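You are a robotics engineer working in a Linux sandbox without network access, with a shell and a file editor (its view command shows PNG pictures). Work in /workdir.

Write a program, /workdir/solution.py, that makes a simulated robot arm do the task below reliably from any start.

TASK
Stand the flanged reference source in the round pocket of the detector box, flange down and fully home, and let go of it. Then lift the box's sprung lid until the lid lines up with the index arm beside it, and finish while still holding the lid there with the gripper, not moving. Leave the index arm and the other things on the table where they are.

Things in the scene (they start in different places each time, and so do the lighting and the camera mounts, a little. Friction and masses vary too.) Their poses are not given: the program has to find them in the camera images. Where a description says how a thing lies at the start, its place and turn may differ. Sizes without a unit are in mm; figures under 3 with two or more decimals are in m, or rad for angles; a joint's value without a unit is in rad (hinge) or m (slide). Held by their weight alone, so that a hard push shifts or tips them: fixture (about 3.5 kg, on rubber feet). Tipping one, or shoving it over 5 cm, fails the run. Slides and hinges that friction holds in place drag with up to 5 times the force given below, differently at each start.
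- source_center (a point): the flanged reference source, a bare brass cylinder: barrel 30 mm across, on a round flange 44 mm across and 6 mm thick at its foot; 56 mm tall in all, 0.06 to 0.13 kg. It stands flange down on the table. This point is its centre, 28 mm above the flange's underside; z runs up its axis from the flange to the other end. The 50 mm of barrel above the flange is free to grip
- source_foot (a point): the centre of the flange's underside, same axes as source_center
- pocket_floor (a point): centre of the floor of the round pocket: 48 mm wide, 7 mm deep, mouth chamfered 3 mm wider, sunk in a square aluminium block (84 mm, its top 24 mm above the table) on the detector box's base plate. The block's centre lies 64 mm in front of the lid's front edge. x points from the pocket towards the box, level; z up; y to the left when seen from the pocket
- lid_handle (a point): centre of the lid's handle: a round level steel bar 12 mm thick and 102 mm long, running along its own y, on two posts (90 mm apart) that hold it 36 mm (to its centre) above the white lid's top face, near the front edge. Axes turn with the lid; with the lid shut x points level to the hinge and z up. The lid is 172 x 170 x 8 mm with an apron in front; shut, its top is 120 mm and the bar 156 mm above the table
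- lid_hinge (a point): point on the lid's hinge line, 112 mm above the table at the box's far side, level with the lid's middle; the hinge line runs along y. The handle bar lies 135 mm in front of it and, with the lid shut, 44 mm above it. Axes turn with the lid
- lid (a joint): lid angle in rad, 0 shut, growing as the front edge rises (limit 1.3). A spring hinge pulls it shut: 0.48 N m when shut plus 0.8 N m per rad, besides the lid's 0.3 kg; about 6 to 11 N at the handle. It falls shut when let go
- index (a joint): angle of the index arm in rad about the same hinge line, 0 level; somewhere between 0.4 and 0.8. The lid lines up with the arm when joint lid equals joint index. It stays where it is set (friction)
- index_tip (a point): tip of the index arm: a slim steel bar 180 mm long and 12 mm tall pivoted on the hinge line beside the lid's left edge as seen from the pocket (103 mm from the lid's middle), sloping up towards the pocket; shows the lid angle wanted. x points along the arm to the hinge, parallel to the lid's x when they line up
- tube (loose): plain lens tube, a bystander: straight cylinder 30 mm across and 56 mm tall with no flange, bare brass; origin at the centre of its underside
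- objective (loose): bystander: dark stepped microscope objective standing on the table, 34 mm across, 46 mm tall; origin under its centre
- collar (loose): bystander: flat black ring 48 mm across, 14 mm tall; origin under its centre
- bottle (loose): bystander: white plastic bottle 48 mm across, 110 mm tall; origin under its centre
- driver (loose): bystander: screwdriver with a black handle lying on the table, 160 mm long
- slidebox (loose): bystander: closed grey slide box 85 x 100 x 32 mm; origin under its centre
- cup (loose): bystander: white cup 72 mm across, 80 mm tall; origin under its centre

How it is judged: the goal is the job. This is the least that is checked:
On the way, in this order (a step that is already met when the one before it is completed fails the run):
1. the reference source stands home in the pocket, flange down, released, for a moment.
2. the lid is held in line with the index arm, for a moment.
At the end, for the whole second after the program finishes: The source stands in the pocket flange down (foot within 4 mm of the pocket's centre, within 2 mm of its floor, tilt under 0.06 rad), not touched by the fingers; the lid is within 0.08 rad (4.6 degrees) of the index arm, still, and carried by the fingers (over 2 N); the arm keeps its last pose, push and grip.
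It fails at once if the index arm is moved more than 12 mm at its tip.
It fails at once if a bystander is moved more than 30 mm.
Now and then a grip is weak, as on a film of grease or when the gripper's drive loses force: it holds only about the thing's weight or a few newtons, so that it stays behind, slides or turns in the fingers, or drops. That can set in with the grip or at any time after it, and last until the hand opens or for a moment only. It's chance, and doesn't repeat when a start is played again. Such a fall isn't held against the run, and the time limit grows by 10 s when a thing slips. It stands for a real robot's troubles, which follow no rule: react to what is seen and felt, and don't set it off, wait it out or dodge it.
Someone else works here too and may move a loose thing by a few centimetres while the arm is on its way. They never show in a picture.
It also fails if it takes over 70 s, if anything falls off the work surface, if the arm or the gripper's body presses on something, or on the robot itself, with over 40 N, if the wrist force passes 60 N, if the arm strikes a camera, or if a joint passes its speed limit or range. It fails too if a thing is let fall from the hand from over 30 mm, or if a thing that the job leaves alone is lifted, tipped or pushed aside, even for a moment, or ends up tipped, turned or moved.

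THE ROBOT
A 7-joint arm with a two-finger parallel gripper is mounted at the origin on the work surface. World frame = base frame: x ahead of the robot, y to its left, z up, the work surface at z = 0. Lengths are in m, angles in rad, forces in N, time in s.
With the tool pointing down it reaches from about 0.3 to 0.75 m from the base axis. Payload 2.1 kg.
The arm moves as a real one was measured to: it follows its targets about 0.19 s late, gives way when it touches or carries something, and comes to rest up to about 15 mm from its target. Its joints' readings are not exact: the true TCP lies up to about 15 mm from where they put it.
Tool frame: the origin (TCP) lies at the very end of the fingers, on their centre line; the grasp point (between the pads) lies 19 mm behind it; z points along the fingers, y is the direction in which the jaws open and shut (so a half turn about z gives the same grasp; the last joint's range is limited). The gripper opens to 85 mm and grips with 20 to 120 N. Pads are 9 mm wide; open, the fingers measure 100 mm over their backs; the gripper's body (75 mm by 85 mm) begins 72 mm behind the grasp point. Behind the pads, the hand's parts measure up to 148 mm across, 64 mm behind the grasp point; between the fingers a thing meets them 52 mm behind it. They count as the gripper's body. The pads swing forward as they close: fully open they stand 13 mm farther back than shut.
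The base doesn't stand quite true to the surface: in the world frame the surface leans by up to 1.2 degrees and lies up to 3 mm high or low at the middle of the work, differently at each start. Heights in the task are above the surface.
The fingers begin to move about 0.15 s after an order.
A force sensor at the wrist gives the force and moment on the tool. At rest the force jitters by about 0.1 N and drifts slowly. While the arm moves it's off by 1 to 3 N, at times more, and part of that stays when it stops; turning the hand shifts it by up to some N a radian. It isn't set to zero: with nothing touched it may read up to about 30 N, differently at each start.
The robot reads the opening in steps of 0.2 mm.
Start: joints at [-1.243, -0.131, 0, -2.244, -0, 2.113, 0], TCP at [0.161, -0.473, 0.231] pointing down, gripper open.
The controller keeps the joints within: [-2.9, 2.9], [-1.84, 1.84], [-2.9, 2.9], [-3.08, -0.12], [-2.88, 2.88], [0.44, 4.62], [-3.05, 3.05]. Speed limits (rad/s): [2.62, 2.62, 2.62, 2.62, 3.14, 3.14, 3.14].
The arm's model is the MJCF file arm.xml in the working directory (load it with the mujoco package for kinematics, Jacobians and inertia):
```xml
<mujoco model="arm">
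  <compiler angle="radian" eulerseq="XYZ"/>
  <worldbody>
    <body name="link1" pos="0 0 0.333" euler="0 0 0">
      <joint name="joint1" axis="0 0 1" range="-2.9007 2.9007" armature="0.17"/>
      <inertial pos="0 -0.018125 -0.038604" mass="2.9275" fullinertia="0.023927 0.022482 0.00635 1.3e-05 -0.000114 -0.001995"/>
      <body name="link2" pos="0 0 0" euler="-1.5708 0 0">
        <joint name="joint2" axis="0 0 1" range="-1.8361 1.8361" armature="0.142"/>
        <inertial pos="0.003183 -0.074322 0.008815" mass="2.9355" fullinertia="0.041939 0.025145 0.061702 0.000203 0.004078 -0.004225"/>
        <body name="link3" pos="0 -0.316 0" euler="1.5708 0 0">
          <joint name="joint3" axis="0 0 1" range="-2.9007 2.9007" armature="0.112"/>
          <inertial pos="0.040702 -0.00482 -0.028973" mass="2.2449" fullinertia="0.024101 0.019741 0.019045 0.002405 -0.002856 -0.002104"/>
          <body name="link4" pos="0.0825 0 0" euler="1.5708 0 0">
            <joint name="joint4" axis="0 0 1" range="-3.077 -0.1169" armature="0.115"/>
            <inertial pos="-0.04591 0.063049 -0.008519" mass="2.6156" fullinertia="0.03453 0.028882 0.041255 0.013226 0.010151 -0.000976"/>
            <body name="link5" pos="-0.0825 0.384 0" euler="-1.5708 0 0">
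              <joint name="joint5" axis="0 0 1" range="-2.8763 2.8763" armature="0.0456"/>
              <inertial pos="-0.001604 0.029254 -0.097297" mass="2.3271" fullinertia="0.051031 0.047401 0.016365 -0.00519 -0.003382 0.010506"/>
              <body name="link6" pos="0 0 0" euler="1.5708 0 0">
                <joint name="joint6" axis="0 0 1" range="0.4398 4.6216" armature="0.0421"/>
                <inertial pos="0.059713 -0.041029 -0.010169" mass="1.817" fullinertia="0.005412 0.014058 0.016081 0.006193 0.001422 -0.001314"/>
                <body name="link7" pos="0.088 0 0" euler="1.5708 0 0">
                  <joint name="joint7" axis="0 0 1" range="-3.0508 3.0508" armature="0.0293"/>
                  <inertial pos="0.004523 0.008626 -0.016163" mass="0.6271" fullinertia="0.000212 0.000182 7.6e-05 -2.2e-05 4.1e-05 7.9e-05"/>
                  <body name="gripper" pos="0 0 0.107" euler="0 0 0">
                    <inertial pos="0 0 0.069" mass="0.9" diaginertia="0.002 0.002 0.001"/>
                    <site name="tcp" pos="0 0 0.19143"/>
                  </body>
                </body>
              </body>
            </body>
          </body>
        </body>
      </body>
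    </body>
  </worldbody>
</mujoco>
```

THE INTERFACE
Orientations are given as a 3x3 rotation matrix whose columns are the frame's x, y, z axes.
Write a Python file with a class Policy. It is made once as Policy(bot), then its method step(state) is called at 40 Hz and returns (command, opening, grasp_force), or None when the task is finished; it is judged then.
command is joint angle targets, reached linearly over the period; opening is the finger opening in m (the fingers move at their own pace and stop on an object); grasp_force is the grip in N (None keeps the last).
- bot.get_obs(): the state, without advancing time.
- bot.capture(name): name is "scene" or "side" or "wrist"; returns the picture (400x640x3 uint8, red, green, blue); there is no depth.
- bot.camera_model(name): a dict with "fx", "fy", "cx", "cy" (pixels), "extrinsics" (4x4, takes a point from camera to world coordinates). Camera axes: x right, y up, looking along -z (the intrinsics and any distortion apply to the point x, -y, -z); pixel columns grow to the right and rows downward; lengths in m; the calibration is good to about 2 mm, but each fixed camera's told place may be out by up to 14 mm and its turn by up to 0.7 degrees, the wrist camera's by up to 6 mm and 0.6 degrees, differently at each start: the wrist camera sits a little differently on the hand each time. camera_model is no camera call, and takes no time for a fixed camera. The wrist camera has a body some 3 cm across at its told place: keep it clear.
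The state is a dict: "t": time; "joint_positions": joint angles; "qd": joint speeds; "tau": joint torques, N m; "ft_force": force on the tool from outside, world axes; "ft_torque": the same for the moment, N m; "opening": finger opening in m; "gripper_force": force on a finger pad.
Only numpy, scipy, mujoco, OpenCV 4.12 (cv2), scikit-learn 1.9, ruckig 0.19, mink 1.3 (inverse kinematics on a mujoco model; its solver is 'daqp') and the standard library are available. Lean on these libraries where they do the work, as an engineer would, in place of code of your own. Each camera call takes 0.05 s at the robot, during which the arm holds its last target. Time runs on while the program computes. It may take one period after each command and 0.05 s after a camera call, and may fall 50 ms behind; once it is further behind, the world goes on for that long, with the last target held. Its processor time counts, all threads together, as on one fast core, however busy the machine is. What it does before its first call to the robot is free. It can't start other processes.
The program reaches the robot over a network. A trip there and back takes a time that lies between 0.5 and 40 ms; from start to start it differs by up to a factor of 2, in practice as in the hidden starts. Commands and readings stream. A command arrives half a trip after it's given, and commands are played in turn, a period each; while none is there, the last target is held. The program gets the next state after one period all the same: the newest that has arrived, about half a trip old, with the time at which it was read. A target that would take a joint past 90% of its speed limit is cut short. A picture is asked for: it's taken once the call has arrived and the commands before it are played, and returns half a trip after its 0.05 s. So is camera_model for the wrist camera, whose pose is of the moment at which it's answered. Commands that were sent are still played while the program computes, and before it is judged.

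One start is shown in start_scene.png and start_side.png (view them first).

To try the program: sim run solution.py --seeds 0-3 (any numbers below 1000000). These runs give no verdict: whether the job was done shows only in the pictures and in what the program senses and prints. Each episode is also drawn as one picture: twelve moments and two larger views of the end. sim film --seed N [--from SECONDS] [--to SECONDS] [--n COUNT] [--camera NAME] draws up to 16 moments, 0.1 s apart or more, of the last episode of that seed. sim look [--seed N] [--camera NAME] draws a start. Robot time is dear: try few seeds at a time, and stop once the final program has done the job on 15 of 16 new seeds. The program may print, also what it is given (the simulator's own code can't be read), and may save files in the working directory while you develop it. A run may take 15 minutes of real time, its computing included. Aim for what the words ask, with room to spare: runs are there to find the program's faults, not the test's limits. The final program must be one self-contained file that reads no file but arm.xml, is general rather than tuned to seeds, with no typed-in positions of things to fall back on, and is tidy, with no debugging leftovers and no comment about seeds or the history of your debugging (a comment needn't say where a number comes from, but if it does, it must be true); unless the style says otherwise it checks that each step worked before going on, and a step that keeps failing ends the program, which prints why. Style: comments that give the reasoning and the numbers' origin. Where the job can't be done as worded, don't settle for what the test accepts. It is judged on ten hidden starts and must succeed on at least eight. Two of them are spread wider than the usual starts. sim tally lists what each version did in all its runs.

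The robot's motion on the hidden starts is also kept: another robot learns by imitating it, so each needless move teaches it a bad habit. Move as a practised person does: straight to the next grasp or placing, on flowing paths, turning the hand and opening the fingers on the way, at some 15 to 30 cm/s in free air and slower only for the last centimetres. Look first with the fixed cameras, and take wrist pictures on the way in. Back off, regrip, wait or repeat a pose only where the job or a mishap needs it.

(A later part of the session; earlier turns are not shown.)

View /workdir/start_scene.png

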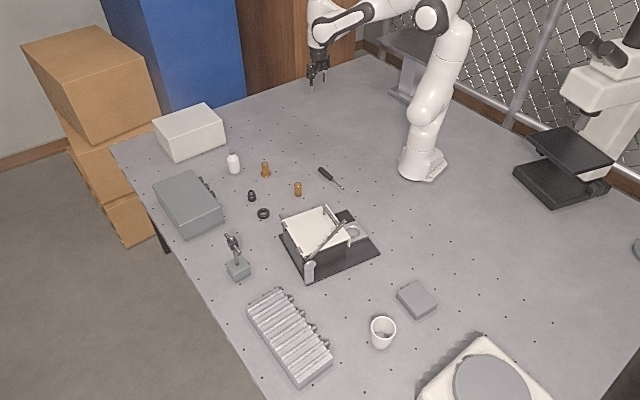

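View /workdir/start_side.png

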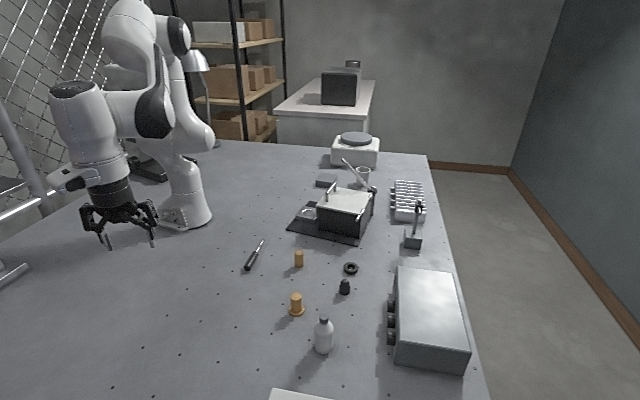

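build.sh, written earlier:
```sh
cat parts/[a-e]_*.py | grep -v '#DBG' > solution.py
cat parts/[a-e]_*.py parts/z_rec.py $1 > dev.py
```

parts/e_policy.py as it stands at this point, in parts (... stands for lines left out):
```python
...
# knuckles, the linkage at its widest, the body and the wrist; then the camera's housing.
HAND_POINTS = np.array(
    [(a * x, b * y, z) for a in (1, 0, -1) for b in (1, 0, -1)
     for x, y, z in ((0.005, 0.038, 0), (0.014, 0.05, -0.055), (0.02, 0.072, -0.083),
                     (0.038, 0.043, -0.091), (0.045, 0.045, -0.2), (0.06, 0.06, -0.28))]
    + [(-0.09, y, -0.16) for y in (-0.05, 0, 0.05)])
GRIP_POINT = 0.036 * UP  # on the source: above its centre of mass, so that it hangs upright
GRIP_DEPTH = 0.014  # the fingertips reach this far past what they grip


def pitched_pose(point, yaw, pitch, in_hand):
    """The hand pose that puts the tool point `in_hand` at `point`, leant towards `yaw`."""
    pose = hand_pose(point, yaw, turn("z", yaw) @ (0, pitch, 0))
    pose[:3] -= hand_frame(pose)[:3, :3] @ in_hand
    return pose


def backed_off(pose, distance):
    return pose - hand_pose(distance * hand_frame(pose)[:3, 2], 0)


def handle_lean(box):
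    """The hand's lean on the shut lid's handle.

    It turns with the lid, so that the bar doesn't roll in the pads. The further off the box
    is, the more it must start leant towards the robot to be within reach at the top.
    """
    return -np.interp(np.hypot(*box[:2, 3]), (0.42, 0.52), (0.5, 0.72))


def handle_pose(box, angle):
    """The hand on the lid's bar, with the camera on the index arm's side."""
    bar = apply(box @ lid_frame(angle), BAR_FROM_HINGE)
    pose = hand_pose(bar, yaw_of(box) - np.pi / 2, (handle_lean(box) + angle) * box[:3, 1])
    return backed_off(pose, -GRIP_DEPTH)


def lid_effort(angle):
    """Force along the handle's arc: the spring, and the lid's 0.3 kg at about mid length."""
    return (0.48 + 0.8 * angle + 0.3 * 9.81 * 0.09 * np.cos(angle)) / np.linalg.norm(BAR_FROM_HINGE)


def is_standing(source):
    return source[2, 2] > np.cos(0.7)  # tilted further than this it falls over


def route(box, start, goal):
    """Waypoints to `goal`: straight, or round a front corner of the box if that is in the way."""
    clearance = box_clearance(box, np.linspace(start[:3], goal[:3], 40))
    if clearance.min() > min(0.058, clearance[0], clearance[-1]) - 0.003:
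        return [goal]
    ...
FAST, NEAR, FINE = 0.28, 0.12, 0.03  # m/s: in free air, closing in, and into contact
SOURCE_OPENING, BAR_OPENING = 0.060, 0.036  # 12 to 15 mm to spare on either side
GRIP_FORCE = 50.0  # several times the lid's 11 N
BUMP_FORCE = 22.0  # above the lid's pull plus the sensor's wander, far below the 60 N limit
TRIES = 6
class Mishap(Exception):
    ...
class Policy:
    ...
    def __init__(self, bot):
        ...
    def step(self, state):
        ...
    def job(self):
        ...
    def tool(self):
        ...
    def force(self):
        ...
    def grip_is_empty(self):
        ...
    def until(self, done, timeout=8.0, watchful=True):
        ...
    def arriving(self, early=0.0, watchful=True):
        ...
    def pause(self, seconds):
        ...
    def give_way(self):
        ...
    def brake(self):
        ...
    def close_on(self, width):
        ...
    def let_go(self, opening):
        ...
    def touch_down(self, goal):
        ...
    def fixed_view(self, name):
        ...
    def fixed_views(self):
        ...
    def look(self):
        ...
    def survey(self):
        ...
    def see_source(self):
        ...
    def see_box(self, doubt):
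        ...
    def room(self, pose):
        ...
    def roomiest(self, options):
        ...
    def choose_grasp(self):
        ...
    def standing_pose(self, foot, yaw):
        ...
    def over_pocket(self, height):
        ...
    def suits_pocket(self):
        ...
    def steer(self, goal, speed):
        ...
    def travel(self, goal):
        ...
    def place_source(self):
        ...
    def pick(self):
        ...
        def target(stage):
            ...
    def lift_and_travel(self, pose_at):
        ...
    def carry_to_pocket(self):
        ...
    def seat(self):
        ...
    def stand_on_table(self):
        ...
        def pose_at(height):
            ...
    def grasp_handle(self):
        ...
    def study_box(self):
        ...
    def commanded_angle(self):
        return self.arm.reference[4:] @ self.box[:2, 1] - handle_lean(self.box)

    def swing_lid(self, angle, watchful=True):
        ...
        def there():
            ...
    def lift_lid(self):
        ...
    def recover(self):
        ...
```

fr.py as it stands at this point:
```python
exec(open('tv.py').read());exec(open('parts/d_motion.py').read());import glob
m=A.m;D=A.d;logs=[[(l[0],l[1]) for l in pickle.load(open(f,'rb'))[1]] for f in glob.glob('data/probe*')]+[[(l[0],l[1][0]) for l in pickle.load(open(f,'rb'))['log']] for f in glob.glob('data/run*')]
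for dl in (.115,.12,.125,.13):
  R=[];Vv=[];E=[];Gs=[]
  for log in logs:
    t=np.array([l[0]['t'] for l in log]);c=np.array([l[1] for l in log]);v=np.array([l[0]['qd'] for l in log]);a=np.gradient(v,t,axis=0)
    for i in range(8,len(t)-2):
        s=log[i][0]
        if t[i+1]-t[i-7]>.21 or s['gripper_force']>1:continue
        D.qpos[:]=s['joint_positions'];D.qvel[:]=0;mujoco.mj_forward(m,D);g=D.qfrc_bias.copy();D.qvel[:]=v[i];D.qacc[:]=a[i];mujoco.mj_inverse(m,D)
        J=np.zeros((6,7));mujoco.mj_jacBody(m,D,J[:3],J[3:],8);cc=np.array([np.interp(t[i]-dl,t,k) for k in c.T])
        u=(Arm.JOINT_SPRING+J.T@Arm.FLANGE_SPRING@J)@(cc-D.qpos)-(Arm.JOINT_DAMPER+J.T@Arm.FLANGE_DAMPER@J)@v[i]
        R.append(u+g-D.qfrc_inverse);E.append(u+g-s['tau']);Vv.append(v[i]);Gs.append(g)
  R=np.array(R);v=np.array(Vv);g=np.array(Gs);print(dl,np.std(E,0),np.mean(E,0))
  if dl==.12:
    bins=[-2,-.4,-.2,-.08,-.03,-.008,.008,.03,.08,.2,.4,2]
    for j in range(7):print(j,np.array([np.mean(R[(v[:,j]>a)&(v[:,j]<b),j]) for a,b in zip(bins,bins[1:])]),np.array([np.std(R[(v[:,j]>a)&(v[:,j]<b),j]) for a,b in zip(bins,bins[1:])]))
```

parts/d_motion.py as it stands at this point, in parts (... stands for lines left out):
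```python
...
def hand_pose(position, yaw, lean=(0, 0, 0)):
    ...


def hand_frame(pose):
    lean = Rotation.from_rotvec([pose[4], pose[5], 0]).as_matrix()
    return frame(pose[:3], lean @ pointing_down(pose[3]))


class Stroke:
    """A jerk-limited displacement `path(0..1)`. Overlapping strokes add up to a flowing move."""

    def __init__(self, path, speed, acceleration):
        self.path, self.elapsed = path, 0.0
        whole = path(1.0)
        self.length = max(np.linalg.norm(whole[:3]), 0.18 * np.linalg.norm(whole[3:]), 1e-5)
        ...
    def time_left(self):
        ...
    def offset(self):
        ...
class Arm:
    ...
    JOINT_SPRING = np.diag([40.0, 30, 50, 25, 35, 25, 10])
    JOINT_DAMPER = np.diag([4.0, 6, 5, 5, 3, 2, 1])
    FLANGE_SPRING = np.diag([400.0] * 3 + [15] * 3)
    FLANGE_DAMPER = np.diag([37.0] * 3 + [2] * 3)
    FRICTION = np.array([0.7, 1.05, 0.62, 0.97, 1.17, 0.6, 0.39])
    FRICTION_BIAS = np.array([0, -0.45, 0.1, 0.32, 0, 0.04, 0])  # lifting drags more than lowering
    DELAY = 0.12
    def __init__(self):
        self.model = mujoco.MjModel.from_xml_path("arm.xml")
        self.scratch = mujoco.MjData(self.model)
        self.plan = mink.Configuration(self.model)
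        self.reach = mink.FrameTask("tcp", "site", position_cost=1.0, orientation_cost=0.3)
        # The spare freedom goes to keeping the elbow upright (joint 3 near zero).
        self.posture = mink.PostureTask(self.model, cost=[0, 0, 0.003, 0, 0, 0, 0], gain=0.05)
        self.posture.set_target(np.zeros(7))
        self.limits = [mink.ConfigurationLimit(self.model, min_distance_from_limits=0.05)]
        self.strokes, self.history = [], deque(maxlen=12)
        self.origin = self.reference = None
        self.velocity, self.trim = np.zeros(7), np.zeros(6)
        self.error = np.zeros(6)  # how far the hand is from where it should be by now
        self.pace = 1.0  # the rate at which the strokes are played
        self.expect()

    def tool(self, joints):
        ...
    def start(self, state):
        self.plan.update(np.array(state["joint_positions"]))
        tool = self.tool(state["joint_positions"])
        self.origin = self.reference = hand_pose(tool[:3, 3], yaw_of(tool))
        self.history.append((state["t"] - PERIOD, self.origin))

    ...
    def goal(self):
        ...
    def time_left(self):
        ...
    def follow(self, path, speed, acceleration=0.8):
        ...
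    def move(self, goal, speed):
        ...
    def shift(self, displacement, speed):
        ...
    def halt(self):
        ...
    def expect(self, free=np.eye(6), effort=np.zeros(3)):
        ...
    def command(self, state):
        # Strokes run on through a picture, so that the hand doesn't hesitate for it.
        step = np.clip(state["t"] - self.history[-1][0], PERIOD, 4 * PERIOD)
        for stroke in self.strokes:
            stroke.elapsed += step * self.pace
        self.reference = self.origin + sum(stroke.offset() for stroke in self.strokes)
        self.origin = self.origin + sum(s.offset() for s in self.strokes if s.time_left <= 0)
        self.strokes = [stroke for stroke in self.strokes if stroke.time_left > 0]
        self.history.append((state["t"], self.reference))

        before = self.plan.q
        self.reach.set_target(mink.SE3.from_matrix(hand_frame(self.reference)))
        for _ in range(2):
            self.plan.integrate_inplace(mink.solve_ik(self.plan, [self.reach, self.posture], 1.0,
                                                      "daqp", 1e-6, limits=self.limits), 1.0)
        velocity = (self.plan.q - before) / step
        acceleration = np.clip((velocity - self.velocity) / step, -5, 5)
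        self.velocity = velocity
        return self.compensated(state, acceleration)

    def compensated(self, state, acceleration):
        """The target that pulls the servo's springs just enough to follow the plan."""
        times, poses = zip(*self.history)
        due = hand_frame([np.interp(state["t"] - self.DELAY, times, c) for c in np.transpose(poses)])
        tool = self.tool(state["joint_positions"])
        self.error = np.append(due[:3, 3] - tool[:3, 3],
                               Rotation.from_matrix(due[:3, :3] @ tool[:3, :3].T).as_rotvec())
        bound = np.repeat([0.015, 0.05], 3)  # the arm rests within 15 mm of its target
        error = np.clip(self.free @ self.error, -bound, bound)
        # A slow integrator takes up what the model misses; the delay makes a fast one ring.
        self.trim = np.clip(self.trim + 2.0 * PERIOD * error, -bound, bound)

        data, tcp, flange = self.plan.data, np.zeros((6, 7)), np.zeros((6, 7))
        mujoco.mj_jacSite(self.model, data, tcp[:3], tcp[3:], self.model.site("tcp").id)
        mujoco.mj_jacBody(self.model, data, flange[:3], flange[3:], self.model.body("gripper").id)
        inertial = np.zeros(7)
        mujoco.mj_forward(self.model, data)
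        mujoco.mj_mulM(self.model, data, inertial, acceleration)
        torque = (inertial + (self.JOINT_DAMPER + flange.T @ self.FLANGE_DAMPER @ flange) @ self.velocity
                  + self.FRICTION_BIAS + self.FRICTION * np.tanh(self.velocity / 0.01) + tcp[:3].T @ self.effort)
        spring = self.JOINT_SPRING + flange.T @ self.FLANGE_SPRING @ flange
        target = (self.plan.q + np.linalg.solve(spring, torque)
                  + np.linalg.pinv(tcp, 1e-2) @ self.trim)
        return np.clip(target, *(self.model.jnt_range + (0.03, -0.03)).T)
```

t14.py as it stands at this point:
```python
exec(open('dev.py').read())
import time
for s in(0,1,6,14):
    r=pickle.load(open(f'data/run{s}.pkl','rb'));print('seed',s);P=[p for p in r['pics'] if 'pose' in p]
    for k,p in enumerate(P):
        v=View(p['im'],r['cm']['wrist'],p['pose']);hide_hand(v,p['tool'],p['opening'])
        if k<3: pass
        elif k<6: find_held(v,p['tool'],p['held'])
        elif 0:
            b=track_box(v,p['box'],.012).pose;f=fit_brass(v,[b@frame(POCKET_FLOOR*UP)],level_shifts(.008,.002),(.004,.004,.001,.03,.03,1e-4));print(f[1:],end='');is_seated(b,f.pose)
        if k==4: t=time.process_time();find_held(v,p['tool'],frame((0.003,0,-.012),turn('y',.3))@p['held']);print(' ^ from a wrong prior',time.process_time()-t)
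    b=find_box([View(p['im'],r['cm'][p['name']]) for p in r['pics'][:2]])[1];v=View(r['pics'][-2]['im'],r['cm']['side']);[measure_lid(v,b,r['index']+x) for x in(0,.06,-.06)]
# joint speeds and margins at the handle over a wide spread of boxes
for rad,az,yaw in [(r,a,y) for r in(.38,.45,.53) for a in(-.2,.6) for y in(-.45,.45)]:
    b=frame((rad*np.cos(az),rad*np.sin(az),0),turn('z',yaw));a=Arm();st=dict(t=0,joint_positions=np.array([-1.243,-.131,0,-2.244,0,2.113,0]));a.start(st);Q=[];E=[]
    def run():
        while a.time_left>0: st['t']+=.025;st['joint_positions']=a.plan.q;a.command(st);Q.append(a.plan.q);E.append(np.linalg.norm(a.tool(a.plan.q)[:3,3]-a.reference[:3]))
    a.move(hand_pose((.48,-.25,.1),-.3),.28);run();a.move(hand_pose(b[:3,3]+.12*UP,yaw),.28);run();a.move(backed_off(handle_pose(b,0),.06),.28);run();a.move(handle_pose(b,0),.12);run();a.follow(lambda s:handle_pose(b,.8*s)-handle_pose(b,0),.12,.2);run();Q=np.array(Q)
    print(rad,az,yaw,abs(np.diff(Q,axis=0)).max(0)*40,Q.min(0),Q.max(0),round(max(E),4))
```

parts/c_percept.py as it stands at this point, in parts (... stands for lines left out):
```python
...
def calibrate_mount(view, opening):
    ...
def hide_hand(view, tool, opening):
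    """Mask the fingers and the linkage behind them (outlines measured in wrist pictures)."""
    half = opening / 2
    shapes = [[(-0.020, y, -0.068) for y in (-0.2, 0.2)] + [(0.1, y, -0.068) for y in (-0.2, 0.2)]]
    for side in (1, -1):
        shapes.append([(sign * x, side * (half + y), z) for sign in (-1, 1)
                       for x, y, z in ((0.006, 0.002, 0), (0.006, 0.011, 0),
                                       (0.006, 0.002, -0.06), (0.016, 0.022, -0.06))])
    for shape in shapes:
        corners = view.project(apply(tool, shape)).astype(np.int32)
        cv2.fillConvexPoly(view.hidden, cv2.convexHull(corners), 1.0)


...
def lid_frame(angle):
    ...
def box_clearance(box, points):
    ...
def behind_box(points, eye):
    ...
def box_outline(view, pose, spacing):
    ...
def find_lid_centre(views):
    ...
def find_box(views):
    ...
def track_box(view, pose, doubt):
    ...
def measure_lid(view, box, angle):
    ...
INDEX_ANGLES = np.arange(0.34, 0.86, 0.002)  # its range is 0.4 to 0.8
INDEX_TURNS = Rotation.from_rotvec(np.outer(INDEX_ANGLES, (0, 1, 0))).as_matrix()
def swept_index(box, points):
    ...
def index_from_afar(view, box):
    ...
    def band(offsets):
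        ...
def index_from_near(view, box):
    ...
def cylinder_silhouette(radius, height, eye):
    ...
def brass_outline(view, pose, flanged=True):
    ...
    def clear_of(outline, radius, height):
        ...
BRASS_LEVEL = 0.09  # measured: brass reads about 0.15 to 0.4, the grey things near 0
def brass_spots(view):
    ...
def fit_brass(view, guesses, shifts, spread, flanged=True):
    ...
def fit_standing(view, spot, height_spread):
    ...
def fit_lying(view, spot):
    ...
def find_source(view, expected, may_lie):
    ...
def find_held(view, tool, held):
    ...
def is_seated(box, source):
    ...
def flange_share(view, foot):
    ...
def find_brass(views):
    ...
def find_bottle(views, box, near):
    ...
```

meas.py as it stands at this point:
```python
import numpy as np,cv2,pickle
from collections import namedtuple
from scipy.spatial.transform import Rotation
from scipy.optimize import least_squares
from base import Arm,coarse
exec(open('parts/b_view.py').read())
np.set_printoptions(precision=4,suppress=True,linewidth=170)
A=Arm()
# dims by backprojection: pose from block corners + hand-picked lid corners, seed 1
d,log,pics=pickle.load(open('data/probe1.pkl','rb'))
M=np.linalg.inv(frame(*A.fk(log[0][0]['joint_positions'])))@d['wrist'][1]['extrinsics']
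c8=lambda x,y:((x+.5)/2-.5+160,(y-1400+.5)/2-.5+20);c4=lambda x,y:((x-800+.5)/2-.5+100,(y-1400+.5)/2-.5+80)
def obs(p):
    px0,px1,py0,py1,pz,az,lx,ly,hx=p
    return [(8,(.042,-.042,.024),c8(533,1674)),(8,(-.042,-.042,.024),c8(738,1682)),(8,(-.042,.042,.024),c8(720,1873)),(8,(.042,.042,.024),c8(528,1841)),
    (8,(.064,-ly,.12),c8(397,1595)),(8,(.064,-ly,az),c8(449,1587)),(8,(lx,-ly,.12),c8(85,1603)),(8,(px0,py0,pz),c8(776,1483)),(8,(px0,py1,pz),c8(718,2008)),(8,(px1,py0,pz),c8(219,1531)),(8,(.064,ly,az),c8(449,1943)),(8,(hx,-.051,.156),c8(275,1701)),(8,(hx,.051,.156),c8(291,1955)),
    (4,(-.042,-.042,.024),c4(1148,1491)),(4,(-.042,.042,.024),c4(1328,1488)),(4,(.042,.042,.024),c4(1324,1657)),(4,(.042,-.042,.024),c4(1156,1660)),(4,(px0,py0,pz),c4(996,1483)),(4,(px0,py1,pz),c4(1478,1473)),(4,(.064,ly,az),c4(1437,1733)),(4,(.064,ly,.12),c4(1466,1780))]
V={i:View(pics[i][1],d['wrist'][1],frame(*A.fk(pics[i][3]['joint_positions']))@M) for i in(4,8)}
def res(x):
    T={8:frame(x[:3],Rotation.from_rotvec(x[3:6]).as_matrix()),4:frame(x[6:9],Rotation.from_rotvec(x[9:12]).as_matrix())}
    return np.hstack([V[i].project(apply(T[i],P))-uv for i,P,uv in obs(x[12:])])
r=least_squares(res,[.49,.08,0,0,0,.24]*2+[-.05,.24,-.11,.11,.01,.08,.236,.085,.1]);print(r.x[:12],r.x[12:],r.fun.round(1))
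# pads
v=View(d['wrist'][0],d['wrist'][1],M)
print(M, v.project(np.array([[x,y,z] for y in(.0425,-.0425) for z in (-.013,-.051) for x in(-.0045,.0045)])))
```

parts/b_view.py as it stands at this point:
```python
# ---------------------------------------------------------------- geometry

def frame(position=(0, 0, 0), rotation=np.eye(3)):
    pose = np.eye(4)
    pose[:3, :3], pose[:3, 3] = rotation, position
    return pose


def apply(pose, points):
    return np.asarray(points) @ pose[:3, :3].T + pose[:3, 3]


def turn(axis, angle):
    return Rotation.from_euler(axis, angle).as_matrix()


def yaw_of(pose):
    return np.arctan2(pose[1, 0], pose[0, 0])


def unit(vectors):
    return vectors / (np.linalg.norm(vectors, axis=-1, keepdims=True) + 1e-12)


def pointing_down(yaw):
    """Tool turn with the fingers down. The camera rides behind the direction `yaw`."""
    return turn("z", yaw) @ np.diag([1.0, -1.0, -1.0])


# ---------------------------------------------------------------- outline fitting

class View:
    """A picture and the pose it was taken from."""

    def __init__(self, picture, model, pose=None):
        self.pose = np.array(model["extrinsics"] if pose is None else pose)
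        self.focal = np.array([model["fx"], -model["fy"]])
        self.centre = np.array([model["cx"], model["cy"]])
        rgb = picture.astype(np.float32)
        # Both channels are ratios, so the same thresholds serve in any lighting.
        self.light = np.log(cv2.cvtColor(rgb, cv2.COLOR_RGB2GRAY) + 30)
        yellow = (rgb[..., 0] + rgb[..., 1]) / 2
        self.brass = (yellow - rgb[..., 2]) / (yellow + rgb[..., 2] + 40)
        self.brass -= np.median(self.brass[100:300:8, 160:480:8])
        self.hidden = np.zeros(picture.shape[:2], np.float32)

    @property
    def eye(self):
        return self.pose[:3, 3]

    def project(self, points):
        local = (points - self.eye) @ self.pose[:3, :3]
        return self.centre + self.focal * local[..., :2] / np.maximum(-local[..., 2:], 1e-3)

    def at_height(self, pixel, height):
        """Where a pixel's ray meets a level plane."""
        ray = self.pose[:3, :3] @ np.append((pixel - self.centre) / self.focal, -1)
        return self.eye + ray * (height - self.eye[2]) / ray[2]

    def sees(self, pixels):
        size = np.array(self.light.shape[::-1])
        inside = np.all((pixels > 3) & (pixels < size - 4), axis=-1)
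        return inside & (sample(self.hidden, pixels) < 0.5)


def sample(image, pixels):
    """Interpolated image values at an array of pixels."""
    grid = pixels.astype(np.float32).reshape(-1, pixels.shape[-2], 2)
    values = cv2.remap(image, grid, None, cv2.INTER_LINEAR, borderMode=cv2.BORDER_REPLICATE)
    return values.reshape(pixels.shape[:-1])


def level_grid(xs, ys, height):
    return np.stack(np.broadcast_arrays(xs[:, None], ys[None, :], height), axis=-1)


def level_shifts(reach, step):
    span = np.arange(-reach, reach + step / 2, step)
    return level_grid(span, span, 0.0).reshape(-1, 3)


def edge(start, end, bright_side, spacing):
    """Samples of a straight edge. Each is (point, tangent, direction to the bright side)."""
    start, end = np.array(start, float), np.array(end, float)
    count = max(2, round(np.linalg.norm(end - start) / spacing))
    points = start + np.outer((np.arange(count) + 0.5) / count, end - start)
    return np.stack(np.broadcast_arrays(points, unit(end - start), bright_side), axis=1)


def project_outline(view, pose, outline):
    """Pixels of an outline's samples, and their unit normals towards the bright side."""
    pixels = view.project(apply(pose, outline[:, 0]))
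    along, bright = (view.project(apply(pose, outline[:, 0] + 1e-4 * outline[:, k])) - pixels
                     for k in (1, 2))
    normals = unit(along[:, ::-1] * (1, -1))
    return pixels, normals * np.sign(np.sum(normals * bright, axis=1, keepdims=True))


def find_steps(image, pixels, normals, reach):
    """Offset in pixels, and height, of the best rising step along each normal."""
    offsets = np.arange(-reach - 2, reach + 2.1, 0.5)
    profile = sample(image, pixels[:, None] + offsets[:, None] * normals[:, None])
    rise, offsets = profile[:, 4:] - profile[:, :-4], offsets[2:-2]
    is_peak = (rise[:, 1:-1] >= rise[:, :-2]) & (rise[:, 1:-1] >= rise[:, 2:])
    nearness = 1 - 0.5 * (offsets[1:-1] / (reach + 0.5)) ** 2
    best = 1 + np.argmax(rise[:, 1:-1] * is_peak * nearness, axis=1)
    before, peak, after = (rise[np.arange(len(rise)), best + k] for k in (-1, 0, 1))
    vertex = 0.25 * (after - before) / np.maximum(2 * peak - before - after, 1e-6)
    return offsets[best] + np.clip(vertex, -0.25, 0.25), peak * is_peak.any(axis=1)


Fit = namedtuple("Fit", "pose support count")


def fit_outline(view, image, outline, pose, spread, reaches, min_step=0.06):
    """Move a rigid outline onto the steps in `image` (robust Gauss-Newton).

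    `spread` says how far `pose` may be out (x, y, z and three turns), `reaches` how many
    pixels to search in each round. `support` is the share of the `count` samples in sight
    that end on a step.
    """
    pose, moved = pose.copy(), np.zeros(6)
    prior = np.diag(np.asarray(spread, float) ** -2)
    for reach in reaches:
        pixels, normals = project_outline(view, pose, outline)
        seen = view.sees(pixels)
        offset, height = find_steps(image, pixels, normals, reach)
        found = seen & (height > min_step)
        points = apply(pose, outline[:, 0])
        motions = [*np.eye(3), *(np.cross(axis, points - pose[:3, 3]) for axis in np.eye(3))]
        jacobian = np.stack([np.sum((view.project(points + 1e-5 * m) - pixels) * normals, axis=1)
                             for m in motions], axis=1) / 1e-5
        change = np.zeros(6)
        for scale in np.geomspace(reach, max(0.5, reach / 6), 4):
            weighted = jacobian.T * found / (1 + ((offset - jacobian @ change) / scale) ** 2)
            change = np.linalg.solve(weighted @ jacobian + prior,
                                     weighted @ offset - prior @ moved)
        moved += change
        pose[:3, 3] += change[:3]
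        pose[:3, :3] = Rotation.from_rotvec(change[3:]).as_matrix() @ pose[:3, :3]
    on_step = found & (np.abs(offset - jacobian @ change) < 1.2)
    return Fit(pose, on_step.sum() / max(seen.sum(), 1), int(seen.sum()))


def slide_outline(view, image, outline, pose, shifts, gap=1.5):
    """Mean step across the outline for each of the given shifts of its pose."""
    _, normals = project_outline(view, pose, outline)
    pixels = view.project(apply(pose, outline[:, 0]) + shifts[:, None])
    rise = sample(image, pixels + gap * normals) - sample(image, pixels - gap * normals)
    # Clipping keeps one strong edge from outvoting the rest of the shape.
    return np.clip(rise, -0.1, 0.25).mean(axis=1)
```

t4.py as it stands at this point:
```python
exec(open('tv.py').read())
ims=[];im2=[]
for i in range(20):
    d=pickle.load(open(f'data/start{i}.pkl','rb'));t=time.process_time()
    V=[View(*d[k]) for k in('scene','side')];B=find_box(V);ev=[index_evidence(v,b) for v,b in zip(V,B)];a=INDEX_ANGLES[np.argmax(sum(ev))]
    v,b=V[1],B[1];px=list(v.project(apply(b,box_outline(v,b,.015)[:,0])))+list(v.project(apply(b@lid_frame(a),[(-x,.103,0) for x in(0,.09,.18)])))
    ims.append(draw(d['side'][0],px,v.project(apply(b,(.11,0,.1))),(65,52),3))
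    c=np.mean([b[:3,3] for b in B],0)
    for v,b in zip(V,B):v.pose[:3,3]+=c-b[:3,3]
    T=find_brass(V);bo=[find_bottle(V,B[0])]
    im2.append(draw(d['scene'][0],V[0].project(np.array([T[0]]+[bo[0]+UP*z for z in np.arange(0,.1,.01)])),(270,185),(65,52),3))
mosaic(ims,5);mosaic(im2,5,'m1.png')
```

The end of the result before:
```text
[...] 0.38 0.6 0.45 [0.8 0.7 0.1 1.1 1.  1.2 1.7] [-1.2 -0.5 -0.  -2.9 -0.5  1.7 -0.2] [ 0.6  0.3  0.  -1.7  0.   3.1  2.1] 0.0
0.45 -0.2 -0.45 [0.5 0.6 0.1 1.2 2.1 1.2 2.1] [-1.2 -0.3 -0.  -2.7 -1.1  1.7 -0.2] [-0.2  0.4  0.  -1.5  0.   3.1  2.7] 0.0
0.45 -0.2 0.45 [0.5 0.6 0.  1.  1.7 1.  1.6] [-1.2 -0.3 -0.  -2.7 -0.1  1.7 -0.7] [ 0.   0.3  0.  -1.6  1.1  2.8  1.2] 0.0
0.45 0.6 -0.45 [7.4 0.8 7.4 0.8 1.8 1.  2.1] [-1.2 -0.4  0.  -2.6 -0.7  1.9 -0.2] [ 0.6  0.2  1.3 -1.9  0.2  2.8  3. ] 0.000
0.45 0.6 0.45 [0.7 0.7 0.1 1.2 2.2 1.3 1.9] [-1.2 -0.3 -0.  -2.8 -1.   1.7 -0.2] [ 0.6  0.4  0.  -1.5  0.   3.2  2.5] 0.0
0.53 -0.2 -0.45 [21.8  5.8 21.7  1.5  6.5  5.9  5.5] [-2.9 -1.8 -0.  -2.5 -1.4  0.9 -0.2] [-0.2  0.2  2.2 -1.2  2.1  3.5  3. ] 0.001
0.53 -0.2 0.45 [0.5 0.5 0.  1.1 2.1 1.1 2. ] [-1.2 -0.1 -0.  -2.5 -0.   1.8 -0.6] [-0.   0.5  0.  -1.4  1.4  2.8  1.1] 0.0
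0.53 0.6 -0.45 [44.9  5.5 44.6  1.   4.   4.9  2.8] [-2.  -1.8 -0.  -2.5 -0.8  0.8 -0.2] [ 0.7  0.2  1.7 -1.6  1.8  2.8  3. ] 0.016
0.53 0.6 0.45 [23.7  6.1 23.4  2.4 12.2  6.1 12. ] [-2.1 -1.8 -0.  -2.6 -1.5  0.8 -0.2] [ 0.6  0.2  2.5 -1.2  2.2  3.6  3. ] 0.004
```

```bash
cd /workdir; python - <<'E'
s=open('parts/e_policy.py').read()
a=s.index("def handle_lean(");b=s.index("def lid_effort")
s=s[:a]+'''def handle_pose(box, angle):
    """The hand on the bar with the lid at `angle`, its camera on the index arm's side."""
    # The hand starts leant towards the robot and turns with the lid, so that the bar doesn't
    # roll in the pads. At a far box it turns less, or the wrist would go out of reach.
    hinge = apply(box, HINGE)
    share = np.interp(np.hypot(*hinge[:2]), (0.70, 0.77), (1.0, 0.6))
    # Where the arm comes from the right it leans that way too, to keep joint 7 in range.
    bar = apply(box, HINGE + BAR_FROM_HINGE)
    skew = np.clip(np.arctan2(bar[1], bar[0]) - yaw_of(box), 0, 0.8)
    lean = turn("y", share * angle - HANDLE_LEAN) @ turn("x", HANDLE_LEAN * skew)
    hand = frame(apply(box @ lid_frame(angle), BAR_FROM_HINGE),
                 box[:3, :3] @ lean @ pointing_down(-np.pi / 2))
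    return backed_off(pose_of(hand), -GRIP_DEPTH)


'''+s[b:]
s=s.replace("past what they grip\n","past what they grip\nHANDLE_LEAN = 0.45  # about half the lid's largest turn\n")
s=s.replace("        return self.arm.reference[4:] @ self.box[:2, 1] - handle_lean(self.box)\n",'''        """The lid angle that goes with where the hand is being sent."""
        bar = apply(np.linalg.inv(self.box), backed_off(self.arm.reference, GRIP_DEPTH)[:3]) - HINGE
        return np.arctan2(bar[2], -bar[0]) - np.arctan2(BAR_FROM_HINGE[2], -BAR_FROM_HINGE[0])
''')
open('parts/e_policy.py','w').write(s)
s=open('parts/d_motion.py').read()
s=s.replace("class Stroke:",'''def pose_of(hand):
    """The inverse of hand_frame."""
    back = -hand[:3, 2]
    lean = unit(np.cross(UP, back)) * np.arccos(min(back[2], 1.0))
    upright = Rotation.from_rotvec(-lean).as_matrix() @ hand[:3, :3]
    return hand_pose(hand[:3, 3], yaw_of(upright), lean)


class Stroke:''').replace('''        tool = self.tool(state["joint_positions"])
        self.origin = self.reference = hand_pose(tool[:3, 3], yaw_of(tool))''','''        self.origin = self.reference = pose_of(self.tool(state["joint_positions"]))''')
s=s.replace("min_distance_from_limits=0.05)]",'''min_distance_from_limits=0.08),
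                       mink.VelocityLimit(self.model, {f"joint{k}": 2.0 for k in range(1, 8)})]''').replace('''            self.plan.integrate_inplace(mink.solve_ik(self.plan, [self.reach, self.posture], 1.0,
                                                      "daqp", 1e-6, limits=self.limits), 1.0)''','''            rates = mink.solve_ik(self.plan, [self.reach, self.posture], step / 2, "daqp",
                                  damping=3e-4, limits=self.limits)
            self.plan.integrate_inplace(rates, step / 2)''').replace("0, 0, 0.003, 0","0, 0, 0.01, 0")
open('parts/d_motion.py','w').write(s)
E
sh build.sh; python t14.py | tail -12; cat > t15.py <<'E'
exec(open('dev.py').read());exec(open('tv.py').read())
ims=[]
for s in(0,6):
    r=pickle.load(open(f'data/run{s}.pkl','rb'));P=[p for p in r['pics'] if 'pose' in p];a=[];b=[]
    for p in P[3:6]:
        v=View(p['im'],r['cm']['wrist'],p['pose']);hide_hand(v,p['tool'],p['opening']);T=p['tool']@find_held(v,p['tool'],p['held']);px=v.project(apply(T,brass_outline(v,T)[:,0]));c=px.mean(0);px=px[v.sees(px)]
        a.append(draw(p['im'],px,c,(75,75),3));b.append(draw(np.dstack([np.clip(v.brass*500+30,0,255)]*2+[v.hidden*150]).astype('u1'),px,c,(75,75),3))
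    ims+=a+b
mosaic(ims,3)
E
python t15.py >/dev/null
```

View /workdir/m.png

```text
0.38 -0.2 -0.45 [0.6 0.7 0.6 1.1 0.5 1.2 1.1] [-1.2 -0.5  0.  -2.9 -0.1  1.6 -0.1] [-0.4  0.3  0.4 -1.7  0.5  3.   1.7] 0.0
0.38 -0.2 0.45 [0.5 0.7 0.4 1.  1.  1.  1. ] [-1.2 -0.5  0.  -2.8 -0.2  1.7 -0.7] [-0.1  0.2  0.3 -1.8  0.8  2.8  1.2] 0.0
0.38 0.6 -0.45 [1.  1.1 1.3 0.7 2.  1.  1.1] [-1.2 -0.9  0.  -3.  -0.1  2.  -0.1] [ 0.3  0.2  0.9 -2.2  1.3  3.2  1.9] 0.0037
0.38 0.6 0.45 [0.6 0.7 0.5 1.1 0.5 1.2 1.1] [-1.2 -0.5  0.  -2.9 -0.1  1.6 -0.2] [ 0.4  0.3  0.5 -1.7  0.6  3.   1.6] 0.0
0.45 -0.2 -0.45 [0.9 0.7 0.9 1.3 0.5 1.3 1.2] [-1.2 -0.3  0.  -2.7 -0.1  1.5 -0.1] [-0.4  0.5  0.5 -1.3  0.4  3.   1.7] 0.0
0.45 -0.2 0.45 [0.4 0.6 0.4 1.1 1.1 1.1 1.1] [-1.2 -0.3  0.  -2.6 -0.2  1.6 -0.7] [-0.   0.4  0.2 -1.5  0.8  2.8  1.2] 0.0
0.45 0.6 -0.45 [1.4 0.5 1.4 0.8 1.1 1.1 1.2] [-1.2 -0.5 -0.1 -2.9 -0.1  2.  -0.1] [ 0.3  0.2  0.8 -2.   0.5  3.2  2.5] 0.0001
0.45 0.6 0.45 [0.8 0.7 0.8 1.3 0.6 1.3 1.2] [-1.2 -0.3  0.  -2.7 -0.1  1.5 -0.2] [ 0.4  0.6  0.6 -1.3  0.4  3.   1.7] 0.0
0.53 -0.2 -0.45 [0.9 0.6 0.9 1.3 0.1 1.3 1.5] [-1.2 -0.1 -0.1 -2.4 -0.1  1.8 -0.1] [-0.1  0.6  0.2 -1.3  0.1  3.   1.8] 0.0
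0.53 -0.2 0.45 [0.4 0.7 0.3 1.3 1.  1.2 1.1] [-1.2 -0.1 -0.  -2.4 -0.1  1.6 -0.6] [ 0.   0.6  0.2 -1.2  0.6  2.7  1.1] 0.0
0.53 0.6 -0.45 [2.  0.5 2.  0.8 2.  1.1 1.8] [-1.2 -0.2 -0.2 -2.6 -0.7  2.  -0.1] [ 0.6  0.3  0.9 -1.8  0.5  3.1  3. ] 0.0084
0.53 0.6 0.45 [0.9 0.6 1.  1.3 0.1 1.3 1.5] [-1.2 -0.1 -0.1 -2.5 -0.1  1.8 -0.1] [ 0.7  0.6  0.3 -1.3  0.1  3.   1.7] 0.0
```

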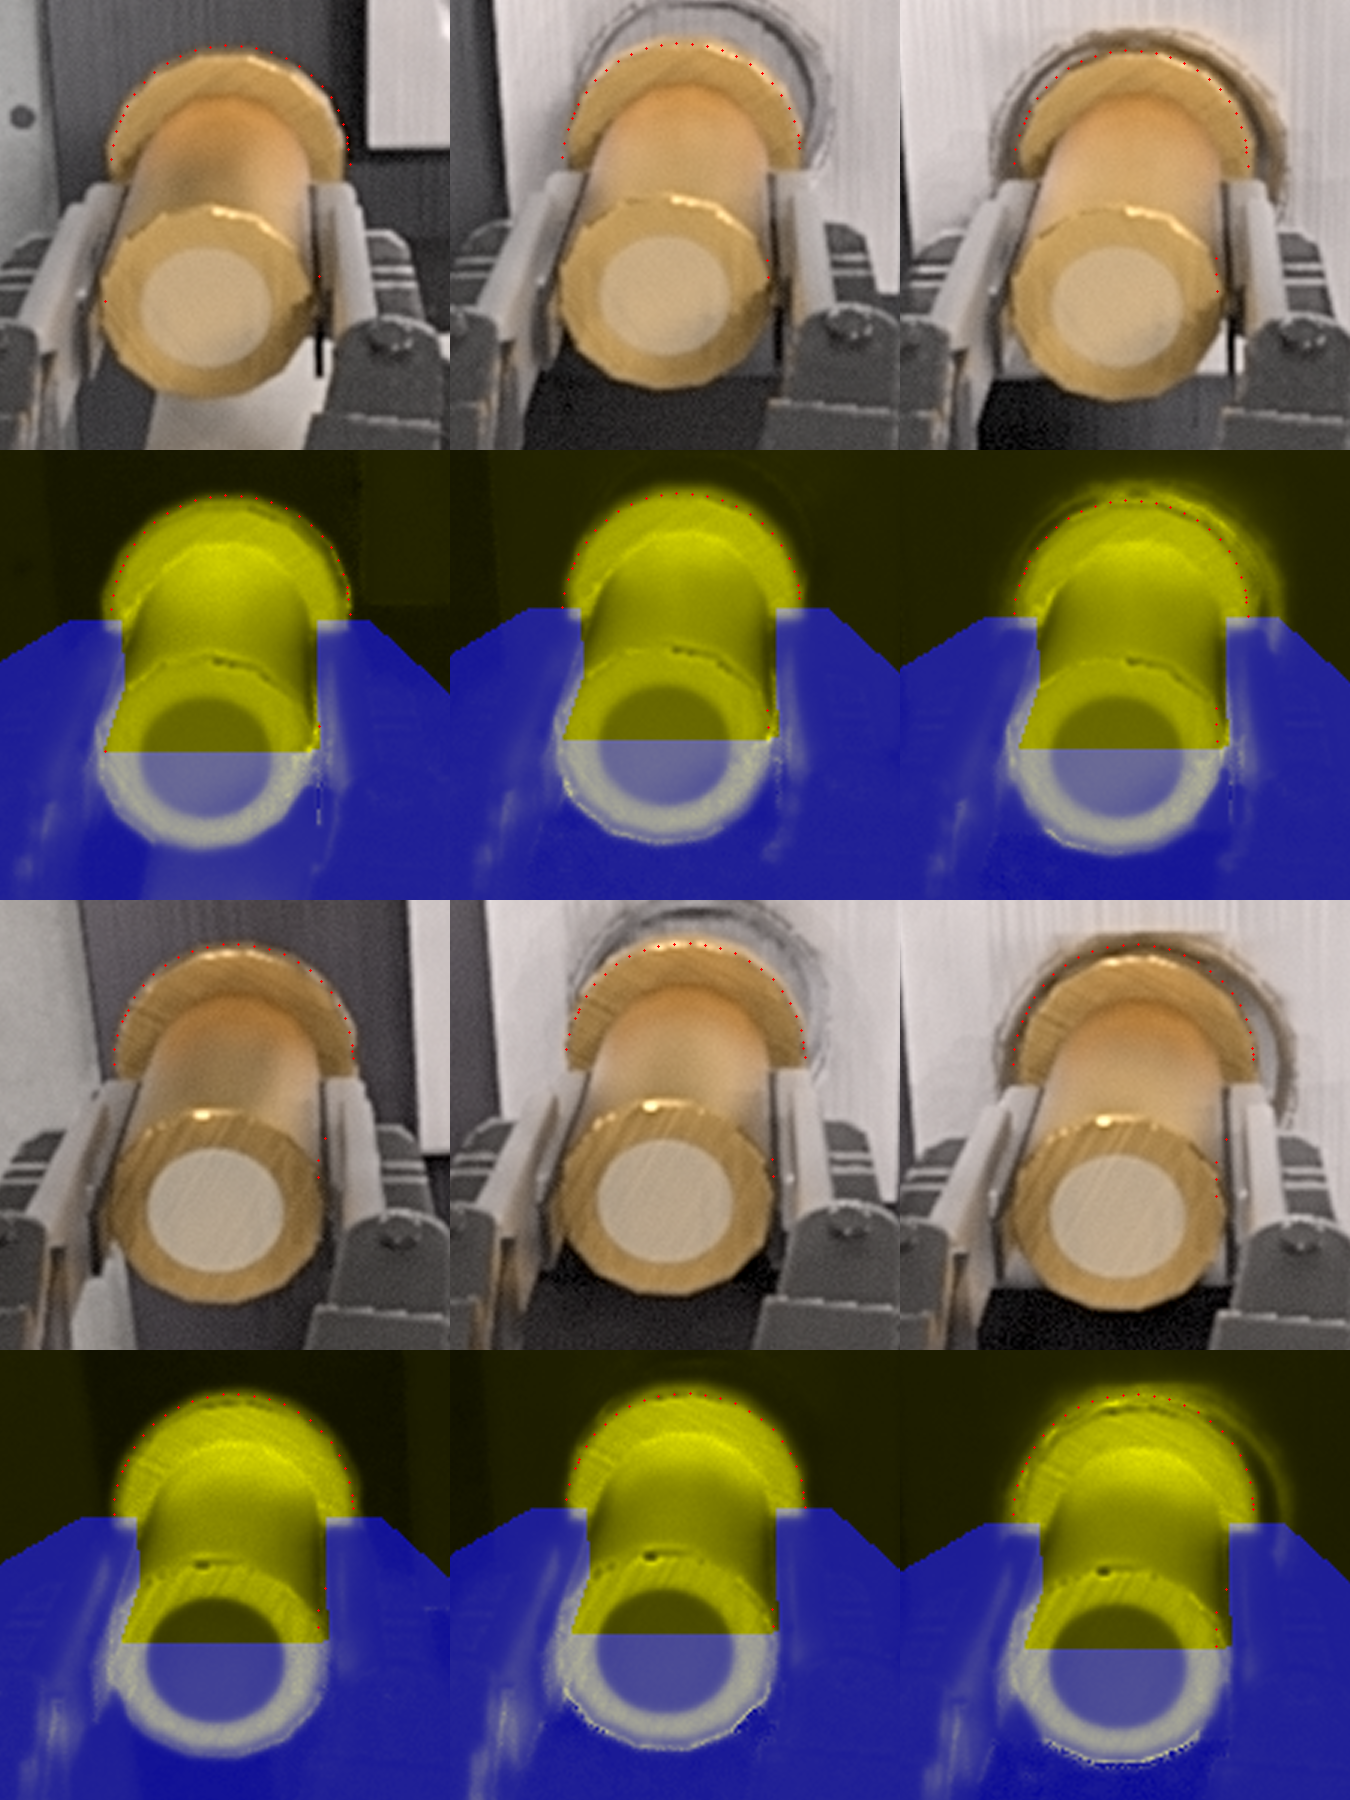

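```bash
cd /workdir; python - <<'E'
s=open('parts/c_percept.py').read()
a=s.index("    shapes = [[(-0.020");b=s.index("    for shape in shapes")
s=s[:a]+'''    shapes = [[(x, y, -0.068) for x in (0.012, 0.1) for y in (-0.2, 0.2)]]
    for side in (1, -1):
        shapes.append([(x, side * y, -0.068) for x in (-0.02, 0.1) for y in (half + 0.003, 0.2)])
        shapes.append([(x, side * (half + y), z) for x in (-0.006, 0.006) for y in (0.002, 0.012)
                       for z in (0, -0.06)])
'''+s[b:]
open('parts/c_percept.py','w').write(s)
s=open('parts/b_view.py').read()
a=s.index("        yellow = ");b=s.index("        self.hidden")
s=s[:a]+'''        yellow, blue = (rgb[..., 0] + rgb[..., 1]) / 2, rgb[..., 2]
        table = np.s_[20:300:8, 160:480:8]  # mostly grey table in every view
        blue = blue * np.median((yellow[table] + 1) / (blue[table] + 1))
        # Colour is blurrier than brightness: without a floor, brass would spread into the dark.
        self.brass = (yellow - blue) / (np.maximum(yellow + blue, 1.7 * np.median(yellow[table])) + 40)
'''+s[b:]
s=s.replace("20:300:8","120:300:6")
open('parts/b_view.py','w').write(s)
E
sed -i 's/0, 0, 0.01, 0/0, 0, 0.03, 0/' parts/d_motion.py; sed -i "s/if k<3: pass/if k<3: find_source(v,p['tool'][:3,3],True)/; s/elif 0:/elif k in(7,8):/; s/for x in(0,.06,-.06)/for x in()/" t14.py
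sh build.sh; python t14.py | sed -E 's/([0-9]\.[0-9]{3})[0-9]+/\1/g'
cat > t4.py <<'E'
exec(open('tv.py').read())
im2=[]
for i in range(20):
    d=pickle.load(open(f'data/start{i}.pkl','rb'))
    V=[View(*d[k]) for k in('scene','side')];B=find_box(V);c=np.mean([b[:3,3] for b in B],0)
    for v,b in zip(V,B):v.pose[:3,3]+=c-b[:3,3]
    T=find_brass(V);print(i,[(t[:2]*1e3).round() for t in T],[[round(float(max(flange_share(v,f.pose[:3,3]) for f in fit_standing(v,s,1e-4))),2) for s in sorted(brass_spots(v),key=lambda s:np.linalg.norm(s-T[0]))] for v in V],end=' ');bo=find_bottle(V,B[0],T[0]);print('   ',bo)
E
python t4.py | paste - -
```

```text
seed 0
src [ 522.  -132.2   -2.8   -0.7   -0.    -0. ] (1.0, 69) (0.5, 70)
src [ 521.  -132.6    2.5   -0.3   -0.2    0. ] (1.0, 64) (0.357, 70)
src [ 521.6 -131.     4.8   -0.4   -0.3    0. ] (1.0, 67) (0.471, 70)
held [  0.2   0.4  21.2 179.4   1.1 -17.2] (0.833, 54)
held [  1.    0.9  21.3 179.    1.1 -17.2] (0.792, 53)
held [  1.4   0.9  20.6 178.5   2.2 -17.2] (0.811, 53)
 ^ from a wrong prior 0.020
held [  0.5   0.4  21.1 179.7   0.8 -17.2] (0.962, 53)
(0.951, 62)seated? [ 1.9 -1.1 16.5 -1.6 -1.5  0. ]
(0.933, 60)seated? [ 1.3 -1.5 16.5 -2.2 -0.5  0. ]
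seed 1
src [ 538.7 -358.7    0.7   -1.     0.4   -0. ] (0.897, 49) (0.375, 48)
src [ 539.1 -358.9   -0.    -1.1    0.5   -0. ] (1.0, 62) (0.485, 70)
src [ 540.2 -357.7    0.1   -1.1    0.7   -0. ] (0.985, 68) (0.271, 70)
held [ -0.2   1.   20.4 179.6   0.4 -17. ] (0.962, 53)
held [ -0.4   1.   20.  179.9   0.1 -17. ] (0.905, 53)
held [ -0.6   0.8  18.4 179.5   1.2 -17.6] (0.901, 51)
 ^ from a wrong prior 0.018
held [ -0.7   1.   19.8 180.    0.1 -17. ] (0.943, 53)
(0.933, 60)seated? [ 1.9 -2.2 16.4 -2.3 -0.6 -0. ]
(0.95, 60)seated? [ 1.1 -2.2 16.5 -2.2  0.5 -0. ]
seed 6
src [ 403.4 -329.1   -1.4   -0.9    0.6   -0. ] (1.0, 67) (0.471, 70)
src [ 402.9 -329.3    4.    -1.1    0.6   -0. ] (1.0, 64) (0.314, 70)
src [ 404.6 -328.     3.6   -0.9    0.7   -0. ] (1.0, 67) (0.514, 70)
held [  1.    0.9  22.7 179.5  -0.  -20.1] (0.962, 54)
held [  2.3   0.8  22.9 179.3   0.4 -20.1] (0.886, 53)
held [  2.5   0.9  23.4 179.3   0.3 -20.1] (0.886, 53)
 ^ from a wrong prior 0.020
held [  0.8   1.   22.1 179.8  -0.5 -20.1] (0.886, 53)
(0.950, 61)seated? [ 0.8 -2.2 16.7 -1.6 -1.3  0. ]
(0.983, 60)seated? [ 0.2 -2.3 16.7 -1.7 -0.4  0. ]
seed 14
src [ 455.4 -322.5    8.3   -1.5   -0.7    0. ] (0.9, 50) (0.571, 49)
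src [ 456.5 -322.4   11.4   -1.8   -1.3    0. ] (1.0, 64) (0.542, 70)
src [ 458.4 -321.3    8.7   -1.6   -1.3    0. ] (0.969, 66) (0.571, 70)
held [  0.5   0.9  22.5 178.7   1.2 -11.4] (0.962, 54)
held [  0.7   1.   22.6 178.7   1.2 -11.4] (0.925, 54)
held [  1.2   1.1  23.8 178.6   0.9 -11.5] (0.888, 54)
 ^ from a wrong prior 0.020
held [  0.6   0.9  22.3 178.7   1.2 -11.4] (0.962, 54)
(0.95, 60)seated? [ 1.8 -2.2 17.1 -1.5 -0.3  0. ]
(0.95, 60)seated? [ 1.5 -2.4 16.8 -1.6 -0.2  0. ]
0.38 -0.2 -0.45 [0.5 0.7 0.5 1.1 0.4 1.2 1.2] [-1.2 -0.5 -0.  -2.9 -0.   1.6 -0.2] [-0.2  0.3  0.2 -1.7  0.2  3.1  1.7] 0.0
0.38 -0.2 0.45 [0.5 0.7 0.2 1.  1.1 1.  1.1] [-1.2 -0.5 -0.  -2.8 -0.1  1.7 -0.7] [ 0.1  0.2  0.1 -1.8  0.8  2.8  1.2] 0.0
0.38 0.6 -0.45 [1.1 1.3 1.4 0.8 2.  1.4 1.3] [-1.2 -0.9 -0.  -3.  -0.   2.  -0.2] [ 0.6  0.2  0.9 -2.2  1.2  3.2  2. ] 0.009
0.38 0.6 0.45 [0.7 0.7 0.6 1.1 0.4 1.2 1.3] [-1.2 -0.5 -0.  -2.9 -0.   1.6 -0.2] [ 0.6  0.3  0.2 -1.7  0.3  3.1  1.6] 0.0
0.45 -0.2 -0.45 [0.6 0.7 0.6 1.3 0.2 1.3 1.3] [-1.2 -0.3 -0.  -2.7 -0.   1.5 -0.2] [-0.2  0.5  0.2 -1.3  0.1  3.   1.7] 0.0
0.45 -0.2 0.45 [0.5 0.6 0.2 1.1 1.1 1.1 1.1] [-1.2 -0.3  0.  -2.6 -0.1  1.6 -0.7] [ 0.   0.4  0.  -1.5  0.7  2.8  1.2] 0.0
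0.45 0.6 -0.45 [2.  0.5 1.8 0.8 2.  1.1 1.8] [-1.2 -0.4 -0.2 -2.9 -0.7  2.  -0.2] [ 0.6  0.2  0.6 -2.   0.5  3.2  3. ] 0.001
0.45 0.6 0.45 [0.7 0.7 0.6 1.3 0.2 1.3 1.3] [-1.2 -0.3 -0.  -2.7 -0.   1.5 -0.2] [ 0.6  0.6  0.2 -1.3  0.2  3.   1.7] 0.0
0.53 -0.2 -0.45 [0.5 0.6 0.4 1.3 0.1 1.3 1.5] [-1.2 -0.1 -0.1 -2.4 -0.   1.8 -0.2] [-0.1  0.6  0.  -1.3  0.1  3.   1.8] 0.0
0.53 -0.2 0.45 [0.5 0.7 0.2 1.3 1.  1.2 1.1] [-1.2 -0.1 -0.  -2.4 -0.1  1.6 -0.6] [-0.   0.6  0.  -1.2  0.7  2.7  1.1] 0.0
0.53 0.6 -0.45 [2.  0.4 2.  0.8 2.  1.1 1.8] [-1.2 -0.2 -0.6 -2.6 -0.7  1.9 -0.2] [ 1.   0.3  0.3 -1.8  0.5  3.1  3. ] 0.004
0.53 0.6 0.45 [0.6 0.6 0.4 1.3 0.1 1.3 1.5] [-1.2 -0.1 -0.1 -2.5 -0.   1.8 -0.2] [ 0.7  0.6  0.  -1.3  0.1  3.   1.7] 0.0
0 [array([ 505., -125.]), array([ 572., -312.])] [[0.91, 0.84], [1.6, 0.77]] bottle 0.5409471	    None
1 [array([ 544., -346.]), array([ 535., -180.])] [[1.25, 0.87], [1.6, 0.8]] bottle 1.1814594	    [ 0.62 -0.39  0.  ]
2 [array([ 573., -383.]), array([ 503., -245.])] [[1.23, 0.84], [1.6, 0.79]] bottle 0.78986275	    [ 0.67 -0.37  0.  ]
3 [array([ 488., -164.]), array([ 491., -363.])] [[1.28, 0.8], [1.34, 0.84]] bottle 0.39560688	    None
4 [array([ 409., -105.]), array([ 473., -385.])] [[1.29, 0.82], [1.2, 0.87]] bottle 0.42542446	    None
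5 [array([ 562., -251.]), array([ 564., -349.])] [[1.31, 0.84], [1.6, 0.91]] bottle 0.53161806	    None
6 [array([ 410., -315.]), array([ 553., -199.])] [[1.27, 0.82], [1.47, 0.84]] bottle 0.32576117	    None
7 [array([ 520., -309.]), array([ 509., -211.])] [[1.3, 0.8], [1.54, 0.91]] bottle 1.3359149	    [ 0.6  -0.42  0.  ]
8 [array([ 480., -296.]), array([ 503., -412.])] [[1.6, 0.71], [1.39, 0.87]] bottle 0.35294586	    None
9 [array([ 596., -291.]), array([ 555., -230.])] [[1.38, 0.83], [1.6, 1.04]] bottle 0.6050366	    [ 0.58 -0.41  0.  ]
10 [array([ 451., -207.]), array([ 569., -303.])] [[1.17, 0.87], [1.6, 0.2]] bottle 0.9485222	    [ 0.57 -0.35  0.  ]
11 [array([ 638., -200.]), array([ 540., -419.])] [[1.36, 0.85], [1.21]] bottle 0.4046883	    None
12 [array([ 587., -366.]), array([ 483., -202.])] [[1.18, 0.79], [0.62, 0.86]] bottle 0.6876065	    [ 0.6  -0.43  0.  ]
13 [array([ 446., -187.]), array([ 514., -367.])] [[1.29, 0.81], [1.6, 0.74]] bottle 0.46663836	    None
14 [array([ 461., -307.]), array([ 505., -198.])] [[1.27, 1.05], [1.43, 0.91]] bottle 0.2843725	    None
15 [array([ 432., -318.]), array([ 544., -356.])] [[1.25, 0.85], [1.44, 0.88]] bottle 0.28161877	    None
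16 [array([ 507., -475.]), array([ 432., -223.])] [[1.32, 0.83], [1.53, 0.9]] bottle 0.84431905	    [ 0.63 -0.48  0.  ]
17 [array([ 382., -418.]), array([ 493., -249.])] [[1.21, 0.72], [1.6, 0.93]] bottle 0.4858694	    None
18 [array([ 512., -305.]), array([ 540., -163.])] [[1.36, 0.81], [1.57, 0.85]] bottle 0.7076067	    [ 0.61 -0.44  0.  ]
19 [array([ 446., -449.]), array([ 525., -213.])] [[1.3, 0.74], [1.6, 0.86]] bottle 0.45853359	    None
```

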